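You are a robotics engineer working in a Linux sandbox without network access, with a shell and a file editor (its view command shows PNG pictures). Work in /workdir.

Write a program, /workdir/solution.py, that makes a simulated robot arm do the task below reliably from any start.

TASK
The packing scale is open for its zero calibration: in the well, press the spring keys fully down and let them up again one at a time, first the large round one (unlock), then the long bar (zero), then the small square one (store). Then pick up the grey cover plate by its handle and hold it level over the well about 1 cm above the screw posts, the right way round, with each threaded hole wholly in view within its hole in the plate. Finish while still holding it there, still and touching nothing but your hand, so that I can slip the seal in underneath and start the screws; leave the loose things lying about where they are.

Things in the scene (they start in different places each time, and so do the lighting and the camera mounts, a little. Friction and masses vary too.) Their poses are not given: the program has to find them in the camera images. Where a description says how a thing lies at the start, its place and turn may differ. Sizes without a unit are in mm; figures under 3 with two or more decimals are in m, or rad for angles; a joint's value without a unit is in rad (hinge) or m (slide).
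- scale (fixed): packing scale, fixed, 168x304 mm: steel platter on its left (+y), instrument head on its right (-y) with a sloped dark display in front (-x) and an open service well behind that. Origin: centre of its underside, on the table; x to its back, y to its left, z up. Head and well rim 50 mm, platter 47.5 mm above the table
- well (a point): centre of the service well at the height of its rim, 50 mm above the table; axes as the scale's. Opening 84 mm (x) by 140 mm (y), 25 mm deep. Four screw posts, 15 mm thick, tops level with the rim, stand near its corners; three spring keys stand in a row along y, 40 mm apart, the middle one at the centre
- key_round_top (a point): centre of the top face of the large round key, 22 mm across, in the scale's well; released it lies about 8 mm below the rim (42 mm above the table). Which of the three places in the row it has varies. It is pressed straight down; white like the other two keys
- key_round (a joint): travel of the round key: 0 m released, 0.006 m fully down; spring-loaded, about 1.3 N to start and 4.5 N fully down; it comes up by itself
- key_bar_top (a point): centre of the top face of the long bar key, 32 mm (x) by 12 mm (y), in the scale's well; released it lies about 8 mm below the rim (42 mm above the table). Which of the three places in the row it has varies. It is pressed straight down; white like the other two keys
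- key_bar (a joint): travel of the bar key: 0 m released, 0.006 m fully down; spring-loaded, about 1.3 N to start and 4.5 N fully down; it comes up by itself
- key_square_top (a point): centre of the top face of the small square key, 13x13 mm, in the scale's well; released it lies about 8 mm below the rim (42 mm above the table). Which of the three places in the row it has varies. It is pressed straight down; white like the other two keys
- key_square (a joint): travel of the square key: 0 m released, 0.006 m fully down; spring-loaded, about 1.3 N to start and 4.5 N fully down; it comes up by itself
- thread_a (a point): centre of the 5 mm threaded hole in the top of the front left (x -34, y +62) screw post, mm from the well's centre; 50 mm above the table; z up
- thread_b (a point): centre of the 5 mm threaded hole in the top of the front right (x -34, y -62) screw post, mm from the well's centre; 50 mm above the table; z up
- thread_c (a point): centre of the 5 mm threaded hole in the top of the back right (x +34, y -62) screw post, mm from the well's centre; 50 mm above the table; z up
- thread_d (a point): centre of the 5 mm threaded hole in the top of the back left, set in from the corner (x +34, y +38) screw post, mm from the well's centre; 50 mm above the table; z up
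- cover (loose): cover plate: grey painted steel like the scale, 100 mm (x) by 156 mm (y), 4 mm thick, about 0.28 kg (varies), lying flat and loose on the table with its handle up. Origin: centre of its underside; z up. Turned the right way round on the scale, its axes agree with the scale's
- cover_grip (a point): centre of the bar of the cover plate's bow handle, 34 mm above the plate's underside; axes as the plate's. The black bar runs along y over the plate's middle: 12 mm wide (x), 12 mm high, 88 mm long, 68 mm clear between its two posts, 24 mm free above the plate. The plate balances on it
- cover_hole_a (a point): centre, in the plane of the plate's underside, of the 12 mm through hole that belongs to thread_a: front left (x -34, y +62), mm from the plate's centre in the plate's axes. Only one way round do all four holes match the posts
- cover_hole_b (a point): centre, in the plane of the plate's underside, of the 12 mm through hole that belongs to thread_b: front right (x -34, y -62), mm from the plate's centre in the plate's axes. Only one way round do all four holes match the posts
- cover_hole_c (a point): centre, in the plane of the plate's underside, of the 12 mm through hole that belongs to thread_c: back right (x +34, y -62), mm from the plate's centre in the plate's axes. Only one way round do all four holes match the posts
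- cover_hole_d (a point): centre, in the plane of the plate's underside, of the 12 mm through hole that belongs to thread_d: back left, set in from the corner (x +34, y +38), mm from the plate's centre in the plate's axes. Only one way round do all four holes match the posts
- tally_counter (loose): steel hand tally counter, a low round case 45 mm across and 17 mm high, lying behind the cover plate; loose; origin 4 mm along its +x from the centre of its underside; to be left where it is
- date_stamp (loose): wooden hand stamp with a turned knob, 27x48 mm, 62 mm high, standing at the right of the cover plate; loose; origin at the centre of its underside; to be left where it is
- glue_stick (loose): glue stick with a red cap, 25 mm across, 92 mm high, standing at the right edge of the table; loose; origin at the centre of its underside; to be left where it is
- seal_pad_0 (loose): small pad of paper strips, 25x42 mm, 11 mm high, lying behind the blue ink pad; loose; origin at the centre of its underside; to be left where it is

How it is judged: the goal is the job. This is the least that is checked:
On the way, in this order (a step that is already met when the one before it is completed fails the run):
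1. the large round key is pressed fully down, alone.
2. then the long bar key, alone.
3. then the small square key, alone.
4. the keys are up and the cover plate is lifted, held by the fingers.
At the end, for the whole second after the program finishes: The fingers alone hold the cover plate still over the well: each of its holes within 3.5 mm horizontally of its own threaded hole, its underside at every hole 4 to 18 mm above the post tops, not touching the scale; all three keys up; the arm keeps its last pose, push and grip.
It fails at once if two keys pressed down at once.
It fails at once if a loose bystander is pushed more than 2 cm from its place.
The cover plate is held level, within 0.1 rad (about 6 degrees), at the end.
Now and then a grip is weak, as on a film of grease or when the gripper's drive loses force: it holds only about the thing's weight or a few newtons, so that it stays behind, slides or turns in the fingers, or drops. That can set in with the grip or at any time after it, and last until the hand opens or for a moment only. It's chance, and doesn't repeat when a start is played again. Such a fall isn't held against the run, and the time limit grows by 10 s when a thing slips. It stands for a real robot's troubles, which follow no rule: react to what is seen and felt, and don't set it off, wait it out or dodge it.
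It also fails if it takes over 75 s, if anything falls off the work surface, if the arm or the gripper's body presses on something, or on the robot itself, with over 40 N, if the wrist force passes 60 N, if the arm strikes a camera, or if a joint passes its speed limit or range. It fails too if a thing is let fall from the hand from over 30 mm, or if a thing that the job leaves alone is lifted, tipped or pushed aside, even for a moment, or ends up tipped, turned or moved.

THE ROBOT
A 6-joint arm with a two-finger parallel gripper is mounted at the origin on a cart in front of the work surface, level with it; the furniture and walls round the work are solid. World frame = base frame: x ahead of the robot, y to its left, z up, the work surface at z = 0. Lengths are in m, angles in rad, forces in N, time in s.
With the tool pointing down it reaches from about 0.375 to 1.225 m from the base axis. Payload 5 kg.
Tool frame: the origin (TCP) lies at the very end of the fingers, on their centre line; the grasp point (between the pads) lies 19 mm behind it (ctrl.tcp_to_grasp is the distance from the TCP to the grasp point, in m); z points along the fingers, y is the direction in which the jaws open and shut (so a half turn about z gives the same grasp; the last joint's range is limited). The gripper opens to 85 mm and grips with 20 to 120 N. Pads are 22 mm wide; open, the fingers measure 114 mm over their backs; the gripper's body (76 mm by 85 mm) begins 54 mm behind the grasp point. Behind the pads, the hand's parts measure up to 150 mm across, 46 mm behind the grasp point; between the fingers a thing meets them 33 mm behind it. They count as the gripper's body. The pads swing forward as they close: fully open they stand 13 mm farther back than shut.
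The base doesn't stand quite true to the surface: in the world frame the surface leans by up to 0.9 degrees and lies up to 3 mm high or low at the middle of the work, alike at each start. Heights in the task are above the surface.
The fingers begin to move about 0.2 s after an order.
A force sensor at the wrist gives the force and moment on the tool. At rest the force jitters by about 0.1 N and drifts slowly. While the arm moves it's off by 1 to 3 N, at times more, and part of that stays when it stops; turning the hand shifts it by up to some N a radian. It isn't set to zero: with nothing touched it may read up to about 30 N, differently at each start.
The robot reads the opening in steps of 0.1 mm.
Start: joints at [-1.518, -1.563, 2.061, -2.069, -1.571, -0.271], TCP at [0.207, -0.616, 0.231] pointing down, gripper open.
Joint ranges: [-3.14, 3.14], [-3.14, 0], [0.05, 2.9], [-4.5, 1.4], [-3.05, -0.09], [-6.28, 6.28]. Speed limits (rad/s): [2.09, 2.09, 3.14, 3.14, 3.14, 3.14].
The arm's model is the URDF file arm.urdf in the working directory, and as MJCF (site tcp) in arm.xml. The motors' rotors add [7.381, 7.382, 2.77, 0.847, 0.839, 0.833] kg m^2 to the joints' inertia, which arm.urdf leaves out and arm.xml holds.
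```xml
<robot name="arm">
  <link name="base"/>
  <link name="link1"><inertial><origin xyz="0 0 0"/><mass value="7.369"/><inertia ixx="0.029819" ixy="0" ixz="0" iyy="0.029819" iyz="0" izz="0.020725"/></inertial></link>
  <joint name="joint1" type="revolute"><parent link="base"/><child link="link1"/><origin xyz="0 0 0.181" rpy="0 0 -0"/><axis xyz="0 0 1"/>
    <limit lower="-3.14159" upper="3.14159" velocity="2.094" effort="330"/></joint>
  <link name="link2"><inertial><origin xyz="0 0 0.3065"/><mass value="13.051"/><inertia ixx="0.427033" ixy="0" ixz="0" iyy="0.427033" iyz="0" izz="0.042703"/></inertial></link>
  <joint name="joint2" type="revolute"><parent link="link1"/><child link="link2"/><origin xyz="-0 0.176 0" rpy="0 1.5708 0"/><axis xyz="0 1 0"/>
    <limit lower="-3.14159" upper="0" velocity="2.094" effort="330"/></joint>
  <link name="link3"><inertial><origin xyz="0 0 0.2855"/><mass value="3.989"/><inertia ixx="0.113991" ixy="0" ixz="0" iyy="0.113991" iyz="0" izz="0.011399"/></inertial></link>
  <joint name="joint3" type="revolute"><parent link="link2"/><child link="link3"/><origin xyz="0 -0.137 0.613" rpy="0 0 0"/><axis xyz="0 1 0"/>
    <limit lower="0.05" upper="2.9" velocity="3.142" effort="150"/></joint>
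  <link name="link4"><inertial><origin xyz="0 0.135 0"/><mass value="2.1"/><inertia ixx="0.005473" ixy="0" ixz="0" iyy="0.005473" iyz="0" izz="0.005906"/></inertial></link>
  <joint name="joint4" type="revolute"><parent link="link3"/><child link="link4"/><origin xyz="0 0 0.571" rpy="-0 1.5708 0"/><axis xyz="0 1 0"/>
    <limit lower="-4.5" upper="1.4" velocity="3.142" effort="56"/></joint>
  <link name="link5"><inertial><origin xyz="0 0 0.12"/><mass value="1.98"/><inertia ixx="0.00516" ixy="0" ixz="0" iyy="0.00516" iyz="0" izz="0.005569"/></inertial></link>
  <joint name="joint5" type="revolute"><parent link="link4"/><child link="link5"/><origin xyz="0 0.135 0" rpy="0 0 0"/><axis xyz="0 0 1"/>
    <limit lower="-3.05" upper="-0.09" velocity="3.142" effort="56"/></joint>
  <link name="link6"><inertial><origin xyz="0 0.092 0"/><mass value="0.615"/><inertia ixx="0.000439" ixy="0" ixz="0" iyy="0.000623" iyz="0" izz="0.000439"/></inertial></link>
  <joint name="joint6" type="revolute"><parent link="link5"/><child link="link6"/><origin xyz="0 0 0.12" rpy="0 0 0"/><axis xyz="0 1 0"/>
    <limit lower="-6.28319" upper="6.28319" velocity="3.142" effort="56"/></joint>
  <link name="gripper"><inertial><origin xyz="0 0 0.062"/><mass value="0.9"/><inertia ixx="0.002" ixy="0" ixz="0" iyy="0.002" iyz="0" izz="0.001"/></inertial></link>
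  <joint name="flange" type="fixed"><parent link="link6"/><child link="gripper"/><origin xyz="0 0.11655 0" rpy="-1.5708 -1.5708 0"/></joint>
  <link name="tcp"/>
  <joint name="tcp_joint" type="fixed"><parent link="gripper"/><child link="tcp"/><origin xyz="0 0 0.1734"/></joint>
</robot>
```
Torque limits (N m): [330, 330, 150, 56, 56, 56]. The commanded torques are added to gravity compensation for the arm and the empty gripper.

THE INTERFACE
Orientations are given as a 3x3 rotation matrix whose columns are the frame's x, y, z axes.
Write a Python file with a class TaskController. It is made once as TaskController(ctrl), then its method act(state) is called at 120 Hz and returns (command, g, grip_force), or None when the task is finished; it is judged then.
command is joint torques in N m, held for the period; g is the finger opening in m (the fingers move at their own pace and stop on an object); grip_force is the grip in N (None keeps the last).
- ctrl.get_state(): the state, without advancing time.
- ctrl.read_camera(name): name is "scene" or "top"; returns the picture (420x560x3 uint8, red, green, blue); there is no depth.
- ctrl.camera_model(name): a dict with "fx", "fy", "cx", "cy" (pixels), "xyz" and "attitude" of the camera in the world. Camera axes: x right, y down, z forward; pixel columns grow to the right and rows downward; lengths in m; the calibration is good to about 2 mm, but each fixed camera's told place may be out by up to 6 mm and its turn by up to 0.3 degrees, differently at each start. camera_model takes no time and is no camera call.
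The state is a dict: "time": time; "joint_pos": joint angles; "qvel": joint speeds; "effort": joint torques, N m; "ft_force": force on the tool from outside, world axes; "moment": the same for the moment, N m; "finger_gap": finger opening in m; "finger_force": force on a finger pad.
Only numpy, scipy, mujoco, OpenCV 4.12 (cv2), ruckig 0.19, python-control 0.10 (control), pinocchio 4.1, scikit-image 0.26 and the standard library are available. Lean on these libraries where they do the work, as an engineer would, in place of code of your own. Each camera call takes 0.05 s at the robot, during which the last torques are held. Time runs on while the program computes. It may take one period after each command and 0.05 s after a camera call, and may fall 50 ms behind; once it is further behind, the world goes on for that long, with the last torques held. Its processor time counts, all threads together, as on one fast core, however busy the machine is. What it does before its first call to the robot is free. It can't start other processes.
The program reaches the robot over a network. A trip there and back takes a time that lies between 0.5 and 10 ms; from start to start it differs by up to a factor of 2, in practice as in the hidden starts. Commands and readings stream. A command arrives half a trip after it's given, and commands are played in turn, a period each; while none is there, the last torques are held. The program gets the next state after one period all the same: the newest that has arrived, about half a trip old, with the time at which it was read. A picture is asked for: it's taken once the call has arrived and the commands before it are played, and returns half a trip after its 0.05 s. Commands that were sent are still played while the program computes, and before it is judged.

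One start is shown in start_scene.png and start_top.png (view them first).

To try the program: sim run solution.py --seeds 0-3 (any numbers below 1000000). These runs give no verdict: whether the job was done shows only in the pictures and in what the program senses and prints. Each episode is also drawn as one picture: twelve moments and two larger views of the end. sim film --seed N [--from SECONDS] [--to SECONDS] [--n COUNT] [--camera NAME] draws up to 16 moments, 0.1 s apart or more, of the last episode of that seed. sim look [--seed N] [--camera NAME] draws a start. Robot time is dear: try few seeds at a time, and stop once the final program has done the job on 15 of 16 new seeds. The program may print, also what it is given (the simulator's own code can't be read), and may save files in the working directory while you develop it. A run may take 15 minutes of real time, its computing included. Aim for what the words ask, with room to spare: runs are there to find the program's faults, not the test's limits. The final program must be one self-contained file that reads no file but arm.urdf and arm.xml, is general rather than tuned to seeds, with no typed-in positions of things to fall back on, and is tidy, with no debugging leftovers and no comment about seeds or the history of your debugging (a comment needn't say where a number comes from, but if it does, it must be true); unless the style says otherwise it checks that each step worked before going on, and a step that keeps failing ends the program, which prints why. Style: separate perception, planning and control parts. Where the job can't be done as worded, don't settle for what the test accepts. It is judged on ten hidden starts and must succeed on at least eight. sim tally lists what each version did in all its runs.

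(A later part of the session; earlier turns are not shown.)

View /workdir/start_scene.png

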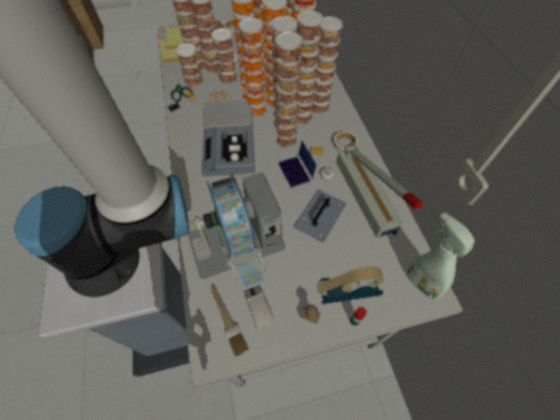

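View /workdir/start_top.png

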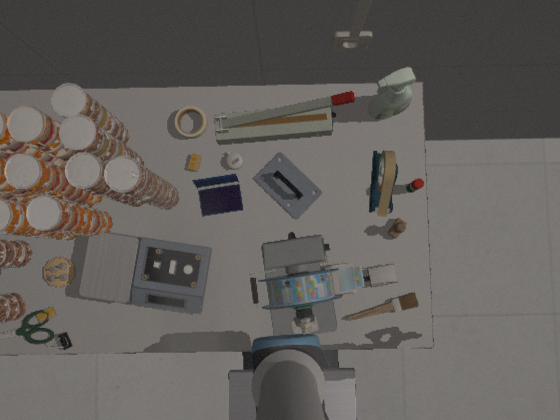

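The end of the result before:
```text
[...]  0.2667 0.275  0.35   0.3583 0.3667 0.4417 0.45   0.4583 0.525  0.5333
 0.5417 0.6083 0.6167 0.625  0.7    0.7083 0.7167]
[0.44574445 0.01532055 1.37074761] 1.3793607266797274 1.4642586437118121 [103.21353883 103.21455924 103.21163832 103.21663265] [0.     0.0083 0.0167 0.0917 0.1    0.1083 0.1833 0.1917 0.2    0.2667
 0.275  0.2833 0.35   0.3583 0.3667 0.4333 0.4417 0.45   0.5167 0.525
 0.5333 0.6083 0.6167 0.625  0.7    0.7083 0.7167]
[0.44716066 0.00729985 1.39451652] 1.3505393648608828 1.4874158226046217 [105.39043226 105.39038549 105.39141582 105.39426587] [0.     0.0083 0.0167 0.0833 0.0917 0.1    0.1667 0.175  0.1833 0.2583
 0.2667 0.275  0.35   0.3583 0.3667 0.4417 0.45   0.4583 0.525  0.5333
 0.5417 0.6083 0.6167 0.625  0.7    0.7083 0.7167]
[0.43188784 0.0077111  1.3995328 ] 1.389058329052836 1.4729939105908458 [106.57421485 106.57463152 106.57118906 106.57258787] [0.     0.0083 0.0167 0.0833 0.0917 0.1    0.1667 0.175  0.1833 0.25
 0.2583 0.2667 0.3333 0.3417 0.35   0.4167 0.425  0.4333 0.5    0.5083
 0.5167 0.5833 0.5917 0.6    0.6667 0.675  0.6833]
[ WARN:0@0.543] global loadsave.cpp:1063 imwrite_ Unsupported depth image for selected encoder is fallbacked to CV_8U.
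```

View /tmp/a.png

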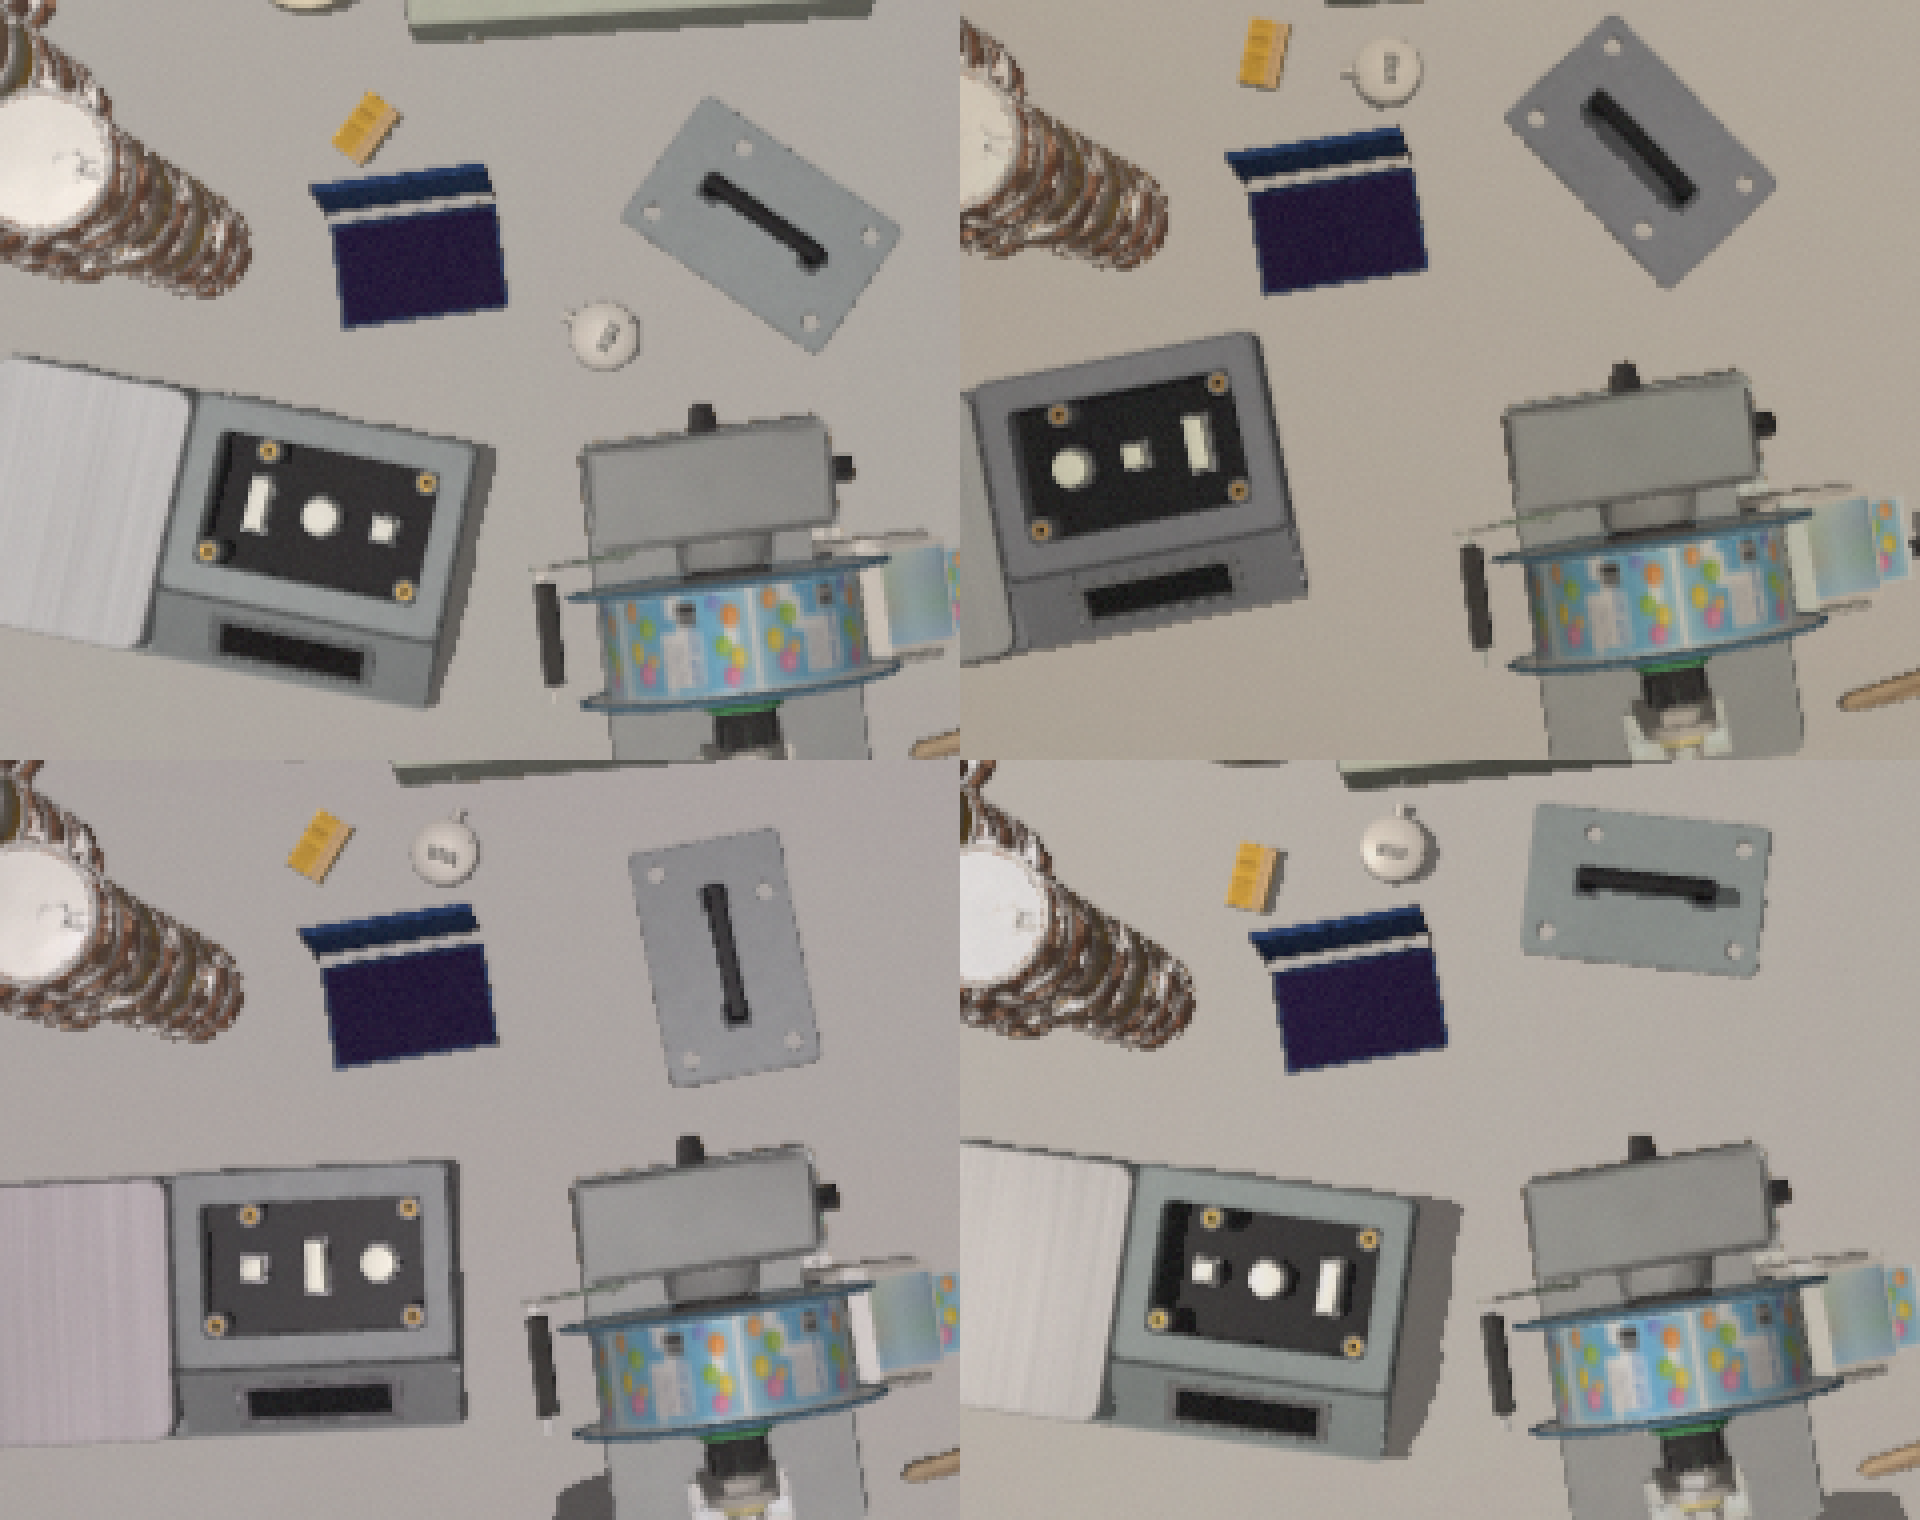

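```bash
cd /workdir; cat > dev/v2.py <<'E'
import pickle,glob,numpy as np,cv2
d=pickle.load(open(sorted(glob.glob('data/p_*'))[1],'rb'))
out=[]
for z in (0.0,0.07,0.14,0.2):
  row=[]
  for k in ('top','scene'):
    c=d['cam'][k];I=np.mean(d[k],0).astype(np.float32)
    X,Y=np.meshgrid(np.arange(0.85,0.2,-0.00125),np.arange(0.42,-0.38,-0.00125),indexing='ij')
    P=(np.stack([X,Y,0*X+z],-1)-c['xyz'])@c['attitude']
    R=cv2.remap(I,(c['fx']*P[...,0]/P[...,2]+c['cx']).astype('f'),(c['fy']*P[...,1]/P[...,2]+c['cy']).astype('f'),cv2.INTER_CUBIC)
    row.append(R)
  m=(row[0]+row[1])/2*1.3
  for i in range(0,520,80): m[i+40:i+41]=255
  for j in range(16,640,80): m[:,j]=255
  out.append(m)
cv2.imwrite('/tmp/a.png',np.clip(np.vstack([np.hstack(out[:2]),np.hstack(out[2:])]),0,255).astype('u1')[...,::-1])
T=cv2.resize(np.mean(d['top'],0)[60:340,100:420],None,fx=3,fy=3,interpolation=cv2.INTER_CUBIC);S=cv2.resize(np.mean(d['scene'],0)[20:300,140:460],None,fx=3,fy=3,interpolation=cv2.INTER_CUBIC)
cv2.imwrite('/tmp/b.png',np.clip(np.hstack([T,S])*1.3,0,255).astype('u1')[...,::-1])
E
python dev/v2.py
```

View /tmp/a.png

View /tmp/b.png

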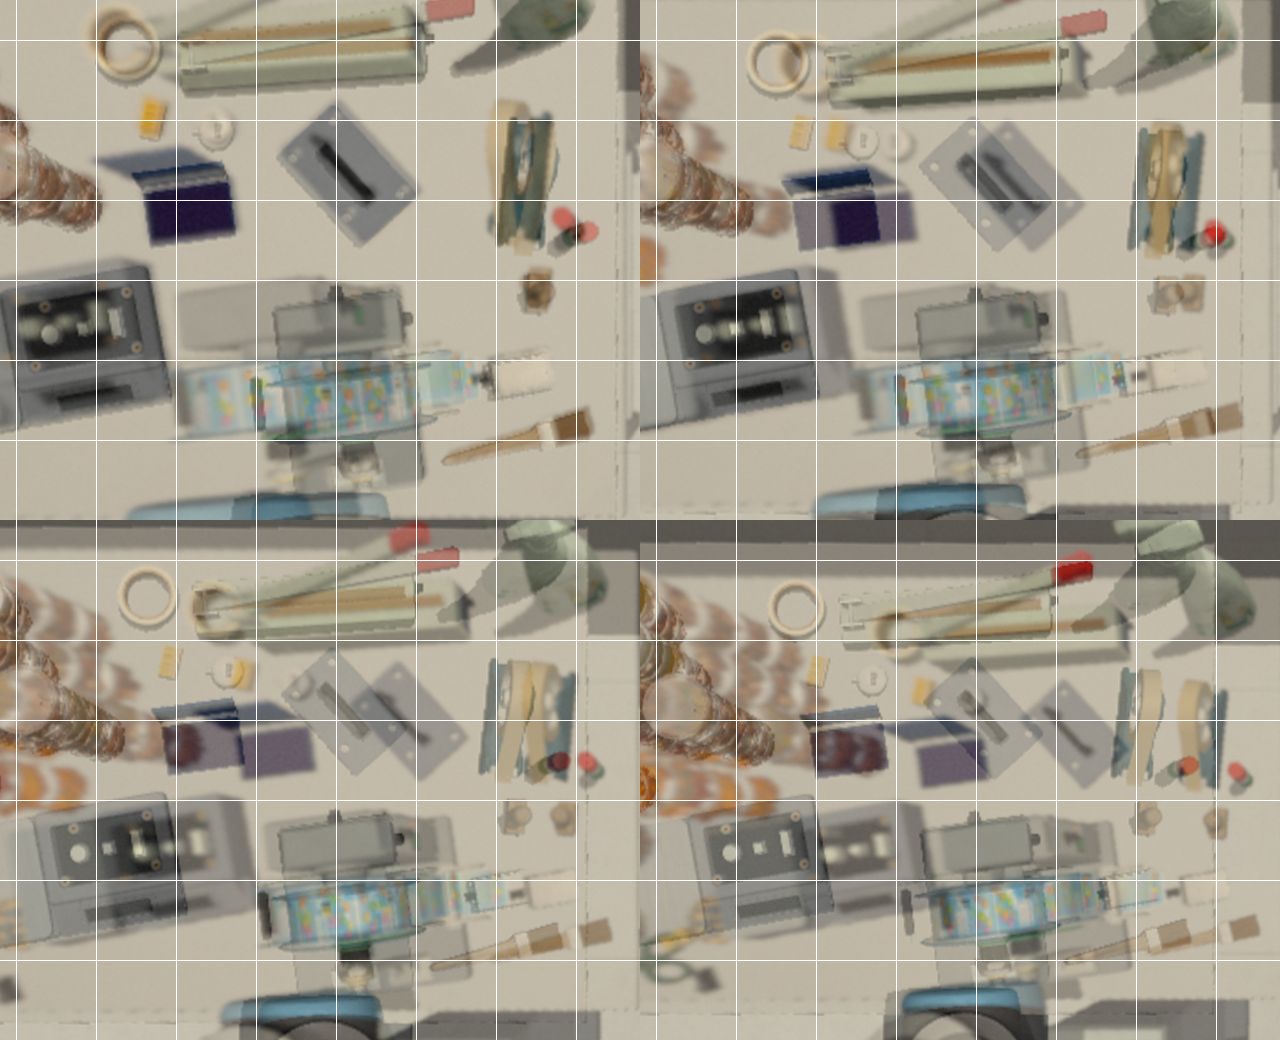

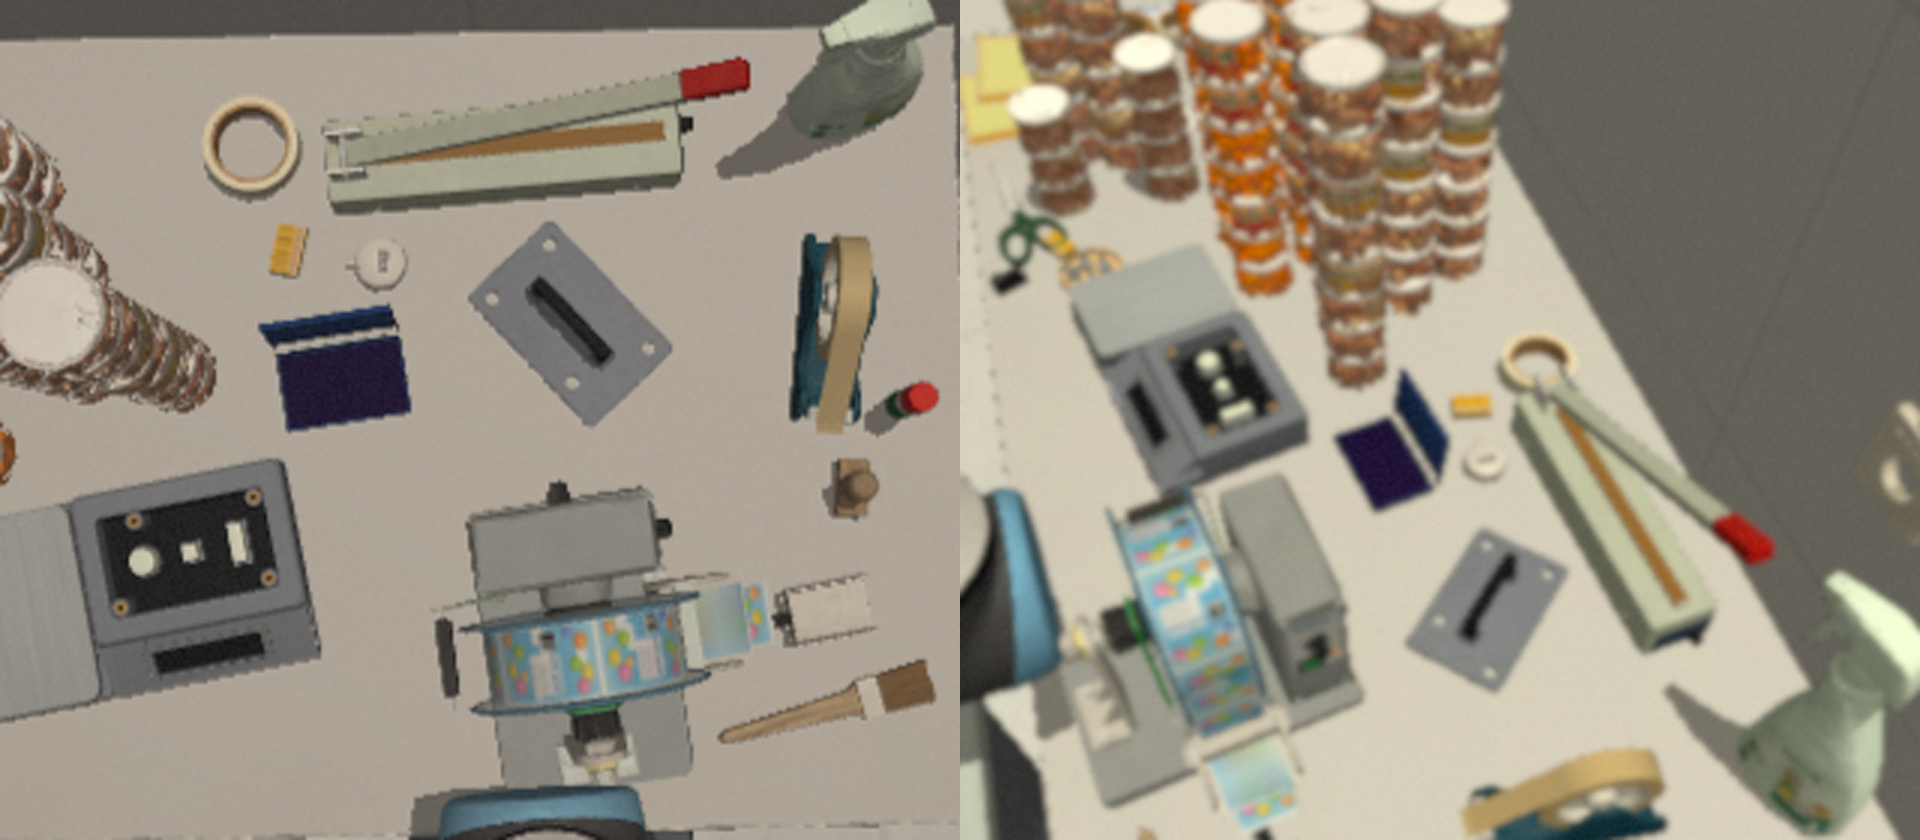

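```bash
cd /workdir; for s in $(seq 6 35); do sim look --seed $s --camera top >/dev/null; done; ls pics | wc -l; sim tally
python -c "
import cv2,numpy as np
I=[cv2.resize(cv2.imread(f'pics/look_{i}.png')[110:330,110:400],None,fx=1.15,fy=1.15) for i in range(14,44)]
cv2.imwrite('/tmp/a.png',np.vstack([np.hstack(I[k:k+6]) for k in range(0,30,6)]))
"
```

View /tmp/a.png

```text
47
version 1, dev/probe.py: 4 runs, on seeds 0-3; peak wrist force 0 N, highest fall 0 mm, largest shift of a thing to be left alone 0 mm
The program as it stands hasn't run.
```

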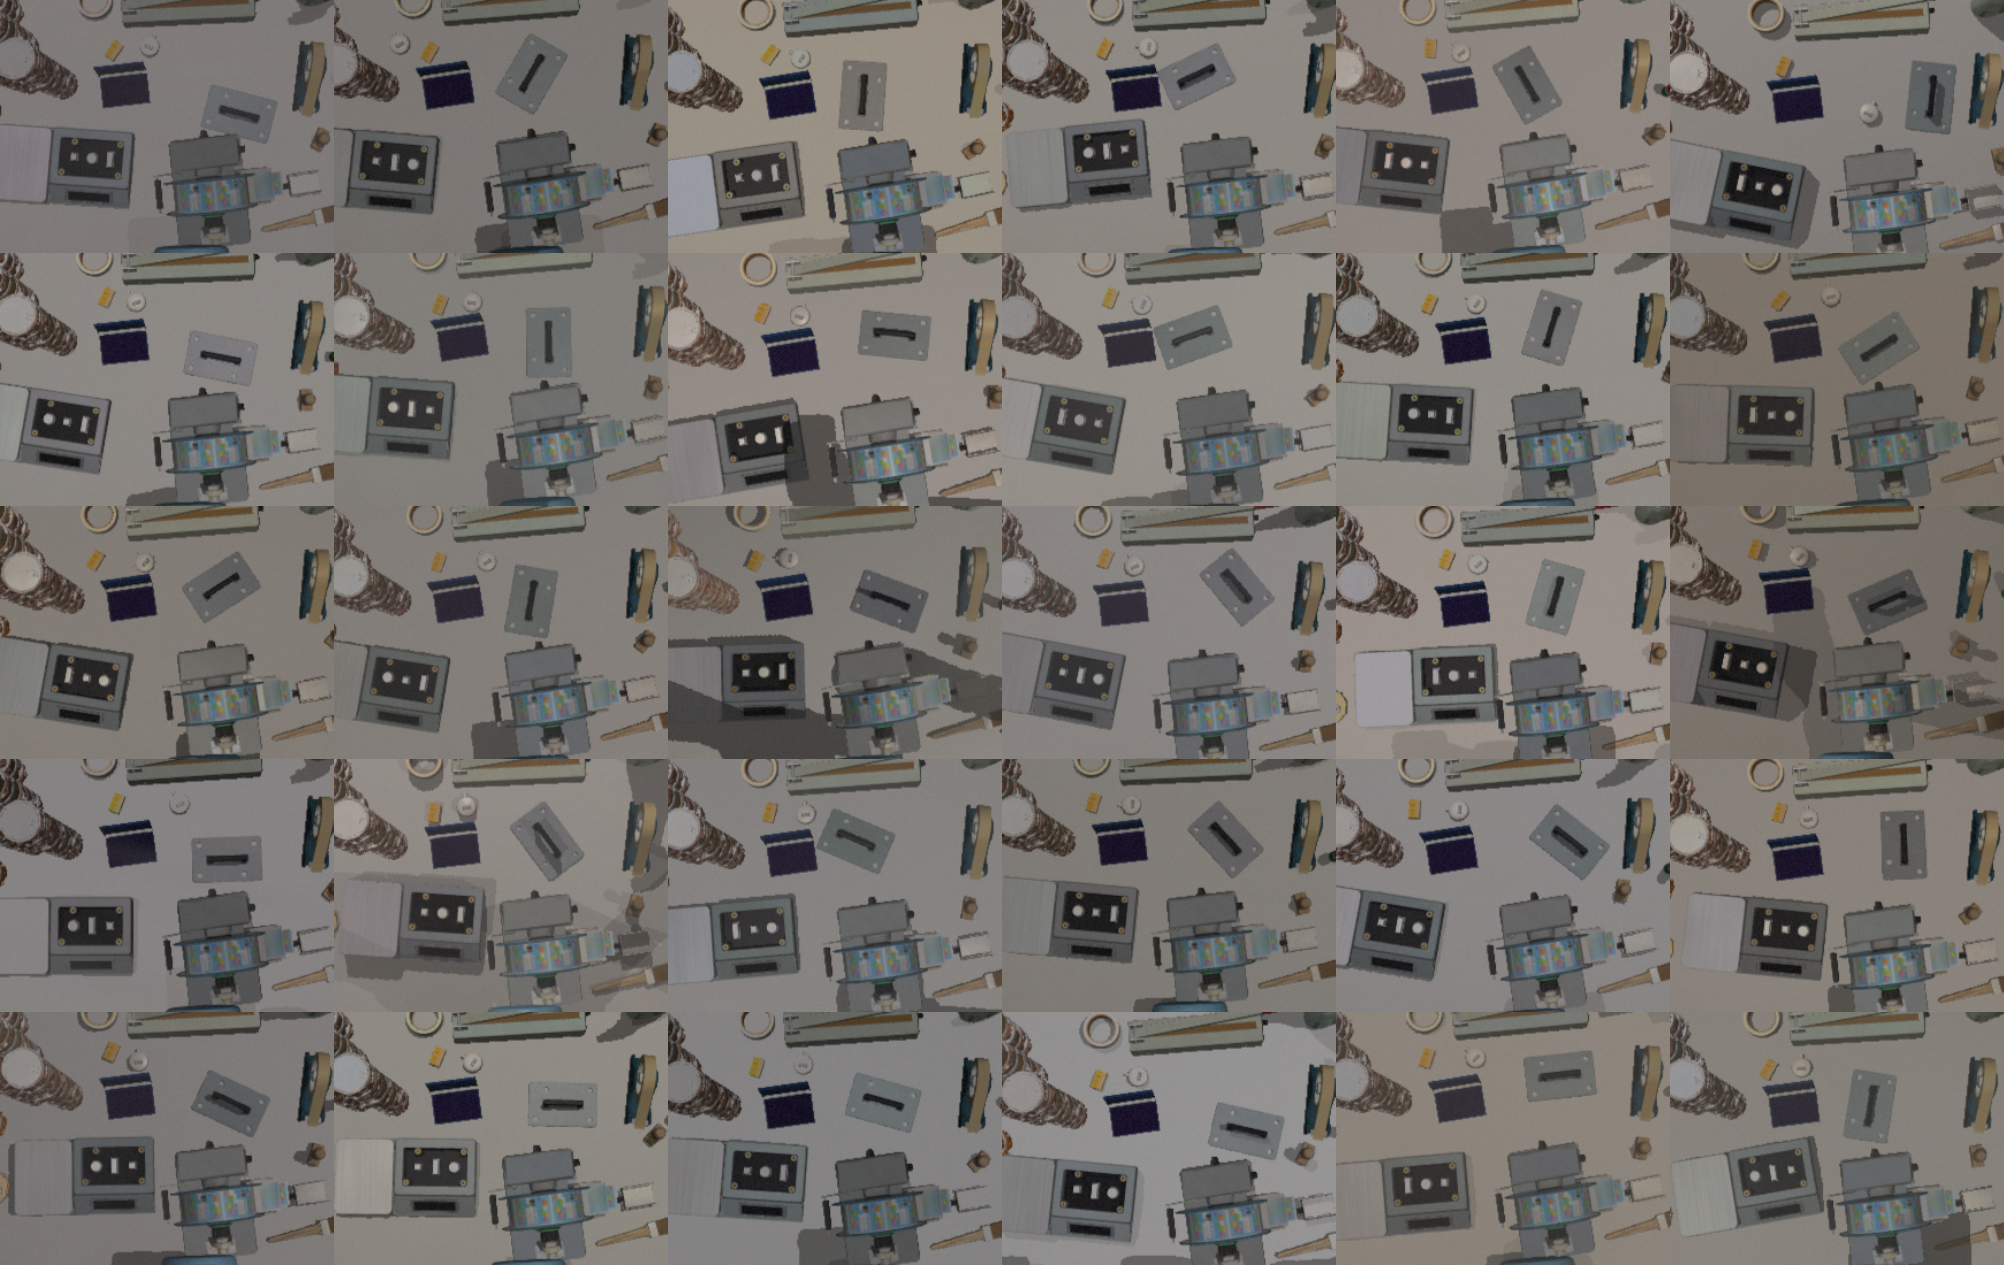

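```bash
cd /workdir; cat > dev/perc.py <<'E'
import itertools
from dataclasses import dataclass
import cv2
import numpy as np
from scipy.spatial.transform import Rotation

RIM_HEIGHT = 0.050
KEY_DEPTH = 0.008
KEY_PITCH = 0.040
HOLES = np.array([[-0.034, 0.062], [-0.034, -0.062], [0.034, -0.062], [0.034, 0.038]])
HOLE_RADIUS = 0.006
PLATE_HALF = np.array([0.050, 0.078])
PLATE_THICKNESS = 0.004
BAR_CENTRE = 0.034
BAR_HALF = np.array([0.006, 0.044, 0.006])


class Failure(Exception):
    pass


@dataclass
class Pose:
    p: np.ndarray
    R: np.ndarray

    @staticmethod
    def flat(p, yaw):
        return Pose(np.array(p, float), Rotation.from_rotvec([0, 0, yaw]).as_matrix())

    def __call__(self, points):
        return np.asarray(points) @ self.R.T + self.p

    def __matmul__(self, other):
        return Pose(self(other.p), self.R @ other.R)

    def inverse(self):
        return Pose(-self.R.T @ self.p, self.R.T)

    def nudged(self, step):
        return self @ Pose(np.array(step[:3], float), cv2.Rodrigues(np.array(step[3:], float))[0])

    @property
    def yaw(self):
        return np.arctan2(-self.R[0, 1], self.R[1, 1])


def at_height(xy, z):
    xy = np.asarray(xy, float)
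    return np.concatenate([xy, np.full(xy.shape[:-1] + (1,), z)], -1)


class Camera:
    def __init__(self, model):
        self.focal = np.array([model["fx"], model["fy"]])
        self.centre = np.array([model["cx"], model["cy"]])
        self.pose = Pose(np.array(model["xyz"], float), np.array(model["attitude"], float))

    def project(self, points):
        local = (points - self.pose.p) @ self.pose.R
        return local[..., :2] / local[..., 2:] * self.focal + self.centre

    def to_plane(self, pixels, z):
        rays = at_height((np.asarray(pixels) - self.centre) / self.focal, 1.0) @ self.pose.R.T
        return self.pose.p + rays * (z - self.pose.p[2]) / rays[..., 2:]

    def sample(self, image, points):
        uv = self.project(points).astype(np.float32)
        flat = uv.reshape(-1, uv.shape[-2], 2)
        out = cv2.remap(image, flat, None, cv2.INTER_LINEAR, borderMode=cv2.BORDER_REPLICATE)
        return out.reshape(uv.shape[:-1] + image.shape[2:])


def grid(half_x, half_y, step):
    x = np.arange(-half_x, half_x + step / 2, step)
    y = np.arange(-half_y, half_y + step / 2, step)
    return np.stack(np.meshgrid(x, y, indexing="ij"), -1)


def rigid_fit(model, seen):
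    a, b = model - model.mean(0), seen[:, :2] - seen[:, :2].mean(0)
    yaw = np.arctan2(np.sum(a[:, 0] * b[:, 1] - a[:, 1] * b[:, 0]), np.sum(a * b))
    pose = Pose.flat(seen.mean(0), yaw)
    pose.p = pose(at_height(-model.mean(0), 0))
    return pose, np.linalg.norm(pose(at_height(model, 0)) - seen, axis=1).max()


def locate_threads(camera, brass, well):
    window = grid(0.012, 0.012, 0.001)
    places, strengths = [], []
    for hole in HOLES:
        values = camera.sample(brass, well(at_height(hole + window, 0)))
        values = values - np.median(values)
        centre = np.zeros(2)
        for _ in range(5):
            near = np.clip((0.009 - np.linalg.norm(window - centre, axis=-1)) / 0.002, 0, 1)
            weight = near * np.maximum(values - 0.2 * values.max(), 0) + 1e-9
            centre = np.tensordot(weight, window, 2) / weight.sum()
        places.append(well(at_height(hole + centre, 0)))
        strengths.append(np.sum(near * values) / near.sum())
    return np.array(places), min(strengths)


def find_well(camera, image):
    grey = image.mean(2)
    floor = cv2.morphologyEx(grey, cv2.MORPH_OPEN, np.ones((13, 13), np.uint8))
    bright = (grey > 1.4 * floor + 15) & (grey > 0.5 * (floor + cv2.dilate(grey, np.ones((5, 5), np.uint8))))
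    _, _, stats, centroids = cv2.connectedComponentsWithStats(bright.astype(np.uint8), connectivity=4)
    area = stats[:, cv2.CC_STAT_AREA]
    spots = camera.to_plane(centroids[(area > 12) & (area < 130)], RIM_HEIGHT - KEY_DEPTH)
    brass = (image[..., 0] - image[..., 2]) / (image[..., 0] + image[..., 2] + 20)
    apart = np.linalg.norm(spots[:, None] - spots, axis=-1)
    best = None
    for i, j in np.argwhere(abs(apart - 2 * KEY_PITCH) < 0.007):
        middle = (spots[i] + spots[j]) / 2
        if np.linalg.norm(spots - middle, axis=1).min() > 0.005:
            continue
        row = spots[i] - spots[j]
        well = Pose.flat(middle + [0, 0, KEY_DEPTH], np.arctan2(-row[0], row[1]))
        for _ in range(2):
            threads, strength = locate_threads(camera, brass, well)
            well, misfit = rigid_fit(HOLES, threads)
        if misfit < 0.002 and strength > 0.03 and np.linalg.norm((well.p - middle)[:2]) < 0.005 and (best is None or strength > best[0]):
            best = strength, well, misfit
    if best is None:
        raise Failure("the well is not to be seen")
    return best


def identify_keys(camera, image, well):
    window = grid(0.020, 0.016, 0.001)
    x, y = abs(window[..., 0]), abs(window[..., 1])
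    outlines = {"round": np.hypot(x, y) - 0.011,
                "bar": np.maximum(x - 0.016, y - 0.006),
                "square": np.maximum(x, y) - 0.0065}
    places = (-KEY_PITCH, 0.0, KEY_PITCH)
    likeness = {}
    for place in places:
        patch = camera.sample(image.mean(2), well(at_height(window + [0, place], -KEY_DEPTH)))
        for name, outline in outlines.items():
            shape = np.clip(0.5 - outline / 0.004, 0, 1)
            likeness[name, place] = np.corrcoef(patch.ravel(), shape.ravel())[0, 1]
    orders = [dict(zip(outlines, order)) for order in itertools.permutations(places)]
    sc = sorted(sum(likeness[item] for item in keys.items()) for keys in orders)
    keys = max(orders, key=lambda keys: sum(likeness[item] for item in keys.items()))
    return keys, min(likeness[item] for item in keys.items()), sc[-1]-sc[-2]


def handle_candidates(camera, image, z):
    grey = image.max(2)
    around = cv2.morphologyEx(grey, cv2.MORPH_CLOSE, np.ones((15, 15), np.uint8))
    found = []
    for share in (0.3, 0.42, 0.55, 0.7):
        dark = (grey < share * around).astype(np.uint8)
        for contour in cv2.findContours(dark, cv2.RETR_LIST, cv2.CHAIN_APPROX_NONE)[0]:
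            if not 50 < len(contour) < 140:
                continue
            points = camera.to_plane(contour[:, 0], z + BAR_CENTRE)[:, :2].astype(np.float32)
            centre, size, angle = cv2.minAreaRect(points * 1000)
            if 75 < max(size) < 105 and 5 < min(size) < 26:
                yaw = np.radians(angle + (90 if size[0] > size[1] else 0))
                found.append(Pose.flat([centre[0] / 1000, centre[1] / 1000, z], yaw))
    return found
E
cat > dev/t1.py <<'E'
import sys;sys.path.insert(0,'dev')
from perc import *
import pickle,glob,time
D=[pickle.load(open(f,'rb')) for f in sorted(glob.glob('data/p_*'))]
cases=[(d['cam']['top'],np.mean(d['top'],0)) for d in D]+[(D[3]['cam']['top'],cv2.imread(f'pics/look_{i}.png')[...,::-1]) for i in [9,11]+list(range(14,44))]
for m,I in cases:
    I=np.ascontiguousarray(I,np.float32);c=Camera(m);t=time.time()
    try: s,w,mis=find_well(c,I)
    except Failure as e: print(e);continue
    k=identify_keys(c,I,w);h=handle_candidates(c,I,0)
    print('%.3f %.2f'%(s,mis*1e3),w.p.round(3),round(np.degrees(w.yaw),1),list(k[0].values()),np.round(k[1:],2),[tuple(x.p[:2].round(2).tolist()) for x in h],round(time.time()-t,3))
E
python dev/t1.py
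```

```text
0.120 0.44 [0.429 0.233 0.05 ] -11.3 [0.0, 0.04, -0.04] [0.97 0.35] [(0.34, 0.25), (0.62, -0.05), (0.34, 0.25), (0.62, -0.05), (0.34, 0.25), (0.62, -0.05), (0.34, 0.25), (0.62, -0.05)] 0.077
0.115 0.26 [0.44  0.308 0.05 ] 10.3 [0.04, -0.04, 0.0] [0.93 0.32] [(0.36, 0.29), (0.63, -0.01), (0.36, 0.29), (0.63, -0.01), (0.36, 0.29), (0.63, -0.01), (0.36, 0.29), (0.63, -0.01)] 0.072
0.099 0.14 [0.417 0.228 0.05 ] 1.8 [-0.04, 0.0, 0.04] [0.93 0.28] [(0.33, 0.22), (0.65, -0.22), (0.33, 0.23), (0.61, -0.04), (0.33, 0.23), (0.61, -0.04), (0.04, -0.09), (0.33, 0.23), (0.48, 0.01), (0.61, -0.04)] 0.058
0.122 0.73 [0.416 0.237 0.05 ] -9.4 [0.0, -0.04, 0.04] [0.95 0.36] [(0.22, -0.02), (0.33, 0.25), (0.42, 0.3), (0.66, -0.01), (0.33, 0.25), (0.66, -0.01), (0.33, 0.25), (0.66, -0.01), (0.33, 0.25)] 0.083
0.103 1.88 [0.41  0.271 0.05 ] -9.6 [0.04, -0.04, 0.0] [0.93 0.31] [(0.32, 0.29), (0.58, -0.08), (0.32, 0.29), (0.58, -0.08), (0.32, 0.29), (0.36, -0.01), (0.5, 0.61), (0.58, -0.08), (0.32, 0.29), (0.58, -0.07), (0.79, -0.29)] 0.07
0.088 0.25 [0.437 0.286 0.05 ] -5.6 [0.0, 0.04, -0.04] [0.93 0.35] [(0.2, -0.02), (0.35, 0.3), (0.07, -0.66), (0.35, 0.3), (0.6, -0.04), (0.07, -0.66), (0.35, 0.3), (0.53, 0.58), (0.6, -0.03), (0.07, -0.66), (0.25, -0.34), (0.35, 0.3), (0.48, 0.02), (0.6, -0.03)] 0.074
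0.078 0.57 [0.448 0.254 0.05 ] -5.8 [0.0, -0.04, 0.04] [0.93 0.31] [(0.36, 0.26), (0.65, -0.22), (0.36, 0.26), (0.54, -0.08), (0.56, 0.59), (0.05, -0.05), (0.36, 0.26), (0.4, 0.35), (0.54, -0.08)] 0.059
the well is not to be seen
0.076 1.06 [0.411 0.261 0.05 ] 6.5 [0.0, -0.04, 0.04] [0.94 0.34] [(0.19, 0.05), (0.32, 0.25), (0.32, 0.25), (0.58, 0.02), (0.32, 0.25), (0.52, 0.6), (0.58, 0.02), (0.7, 0.47), (0.32, 0.25), (0.58, 0.02), (0.72, 0.42)] 0.062
0.110 0.37 [0.463 0.225 0.05 ] 4.0 [0.04, 0.0, -0.04] [0.93 0.33] [(0.38, 0.22), (0.5, 0.23), (0.38, 0.22), (0.63, 0.02), (0.38, 0.22), (0.55, 0.57), (0.63, 0.02), (0.72, 0.44), (0.75, 0.4), (0.78, 0.71), (0.38, 0.22), (0.62, 0.02), (0.75, 0.38)] 0.074
0.113 0.48 [0.439 0.302 0.05 ] -8.2 [0.0, 0.04, -0.04] [0.94 0.34] [(0.21, -0.0), (0.35, 0.32), (0.61, 0.03), (0.26, -0.31), (0.35, 0.32), (0.61, 0.03), (0.86, -0.26)] 0.073
the well is not to be seen
0.099 0.55 [0.426 0.31  0.05 ] -10.5 [0.04, -0.04, 0.0] [0.94 0.35] [(0.34, 0.33), (0.62, -0.21), (0.34, 0.33), (0.56, -0.04), (0.34, 0.33), (0.56, -0.04), (0.81, -0.14), (0.34, 0.33), (0.56, -0.04), (0.75, 0.4)] 0.068
0.105 1.30 [0.454 0.286 0.05 ] -6.0 [0.04, 0.0, -0.04] [0.94 0.35] [(0.37, 0.29), (0.66, -0.23), (0.37, 0.3), (0.6, -0.02), (0.05, -0.08), (0.37, 0.3), (0.59, -0.02), (0.88, -0.3)] 0.067
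the well is not to be seen
0.072 1.71 [0.43  0.286 0.05 ] -11.7 [0.0, 0.04, -0.04] [0.89 0.34] [(0.34, 0.3), (0.61, 0.03), (0.34, 0.3), (0.61, 0.03), (0.74, 0.41)] 0.065
0.093 0.48 [0.44  0.246 0.05 ] -5.1 [0.04, -0.04, 0.0] [0.93 0.33] [(0.36, 0.25), (0.36, 0.25), (0.63, -0.03), (0.36, 0.25), (0.63, -0.03), (0.74, 0.42), (0.35, 0.25), (0.63, -0.03), (0.74, 0.4)] 0.064
the well is not to be seen
0.128 0.26 [0.419 0.267 0.05 ] -10.9 [-0.04, 0.04, 0.0] [0.93 0.32] [(0.33, 0.28), (0.33, 0.28), (0.61, -0.04), (0.33, 0.28), (0.51, 0.39), (0.61, -0.04), (0.34, 0.28), (0.39, 0.37), (0.48, 0.02), (0.61, -0.04), (0.8, -0.31)] 0.063
0.104 0.29 [0.414 0.299 0.05 ] -10.7 [0.04, -0.04, 0.0] [0.94 0.34] [(0.07, -0.66), (0.33, 0.32), (0.58, 0.02), (0.33, 0.32), (0.38, 0.4), (0.48, 0.02), (0.58, 0.02)] 0.057
0.108 1.16 [0.43  0.245 0.05 ] 0.1 [0.0, -0.04, 0.04] [0.88 0.35] [(0.34, 0.25), (0.2, -0.0), (0.34, 0.25), (0.58, -0.04), (0.63, 0.21), (0.65, -0.21), (0.34, 0.24), (0.58, -0.04), (0.38, -0.3), (0.43, 0.34), (0.48, 0.04), (0.75, -0.04)] 0.062
0.104 0.75 [0.424 0.284 0.05 ] -12.5 [-0.04, 0.0, 0.04] [0.94 0.33] [(0.34, 0.3), (0.61, -0.07), (0.34, 0.3), (0.61, -0.07), (0.79, 0.73)] 0.047
0.084 0.46 [0.421 0.196 0.05 ] 1.1 [0.0, 0.04, -0.04] [0.96 0.38] [(0.18, 0.06), (0.34, 0.2), (0.34, 0.2), (0.59, -0.04), (0.34, 0.2), (0.36, -0.01), (0.52, 0.58), (0.59, -0.03), (0.82, -0.3), (0.34, 0.19), (0.59, -0.03)] 0.056
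0.125 0.95 [0.448 0.293 0.05 ] -11.8 [-0.04, 0.04, 0.0] [0.95 0.35] [(0.36, 0.31), (0.58, -0.03), (0.36, 0.31), (0.58, -0.03), (0.35, -0.22), (0.36, 0.31)] 0.061
0.088 1.18 [0.429 0.255 0.05 ] -1.6 [0.04, 0.0, -0.04] [0.91 0.3 ] [(0.57, -0.05), (0.34, 0.26), (0.57, -0.05), (0.34, 0.26), (0.57, -0.05), (0.82, -0.32)] 0.055
0.109 0.85 [0.456 0.216 0.05 ] -5.6 [0.0, -0.04, 0.04] [0.97 0.36] [(0.65, -0.21), (0.37, 0.23), (0.61, -0.02), (0.74, 0.14), (0.37, 0.23)] 0.066
0.102 0.47 [0.422 0.268 0.05 ] 3.3 [-0.04, 0.04, 0.0] [0.95 0.4 ] [(0.34, 0.26), (0.34, 0.26), (0.61, 0.04), (0.7, 0.47), (0.28, -0.16), (0.34, 0.26), (0.4, 0.36), (0.61, 0.04), (0.72, 0.41), (0.76, 0.23)] 0.053
0.115 0.51 [0.458 0.249 0.05 ] -6.8 [0.04, -0.04, 0.0] [0.95 0.32] [(0.37, 0.26), (0.62, -0.04), (0.65, -0.21), (0.37, 0.26), (0.62, -0.04), (0.37, 0.26), (0.56, 0.6), (0.61, -0.04), (0.37, 0.26), (0.61, -0.04)] 0.057
the well is not to be seen
0.128 1.06 [0.42  0.202 0.05 ] -7.1 [-0.04, 0.04, 0.0] [0.95 0.34] [(0.33, 0.21), (0.33, 0.21), (0.6, -0.07), (0.33, 0.21), (0.6, -0.07), (0.33, 0.21), (0.6, -0.07), (0.79, -0.3)] 0.062
0.094 0.82 [0.456 0.204 0.05 ] -0.5 [0.04, 0.0, -0.04] [0.94 0.38] [(0.64, -0.23), (0.06, -0.66), (0.37, 0.21), (0.59, -0.06), (0.06, -0.66), (0.37, 0.21), (0.59, -0.06), (0.06, -0.66), (0.37, 0.21), (0.86, -0.32)] 0.083
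0.117 1.31 [0.454 0.231 0.05 ] -2.4 [-0.04, 0.0, 0.04] [0.96 0.42] [(0.37, 0.24), (0.49, 0.23), (0.58, -0.05), (0.37, 0.24), (0.59, -0.06), (0.37, 0.24), (0.59, -0.05), (0.37, 0.24), (0.58, -0.05)] 0.111
0.100 1.25 [0.444 0.242 0.05 ] -5.4 [0.0, -0.04, 0.04] [0.91 0.34] [(0.19, -0.02), (0.36, 0.25), (0.59, -0.02), (0.04, -0.65), (0.23, 0.01), (0.36, 0.25), (0.59, -0.03), (0.05, -0.65), (0.36, 0.25), (0.53, 0.6), (0.59, -0.03), (0.05, -0.65), (0.28, -0.16), (0.36, 0.25), (0.59, -0.02)] 0.108
0.122 0.45 [0.402 0.253 0.05 ] -7.0 [-0.04, 0.0, 0.04] [0.91 0.32] [(0.32, 0.26), (0.53, -0.09), (0.62, -0.23), (0.32, 0.27), (0.53, -0.09), (0.32, 0.26), (0.53, -0.09), (0.32, 0.26), (0.7, 0.43)] 0.068
0.088 0.99 [0.417 0.258 0.05 ] 3.3 [0.0, 0.04, -0.04] [0.93 0.32] [(0.21, -0.02), (0.66, -0.22), (0.33, 0.25), (0.65, -0.05), (0.33, 0.25), (0.65, -0.05)] 0.069
0.083 1.51 [0.442 0.228 0.05 ] 8.3 [0.04, 0.0, -0.04] [0.96 0.35] [(0.63, -0.22), (0.04, -0.66), (0.36, 0.22), (0.59, 0.01), (0.8, 0.48), (0.04, -0.66), (0.36, 0.22), (0.59, 0.01), (0.8, 0.73)] 0.059
```

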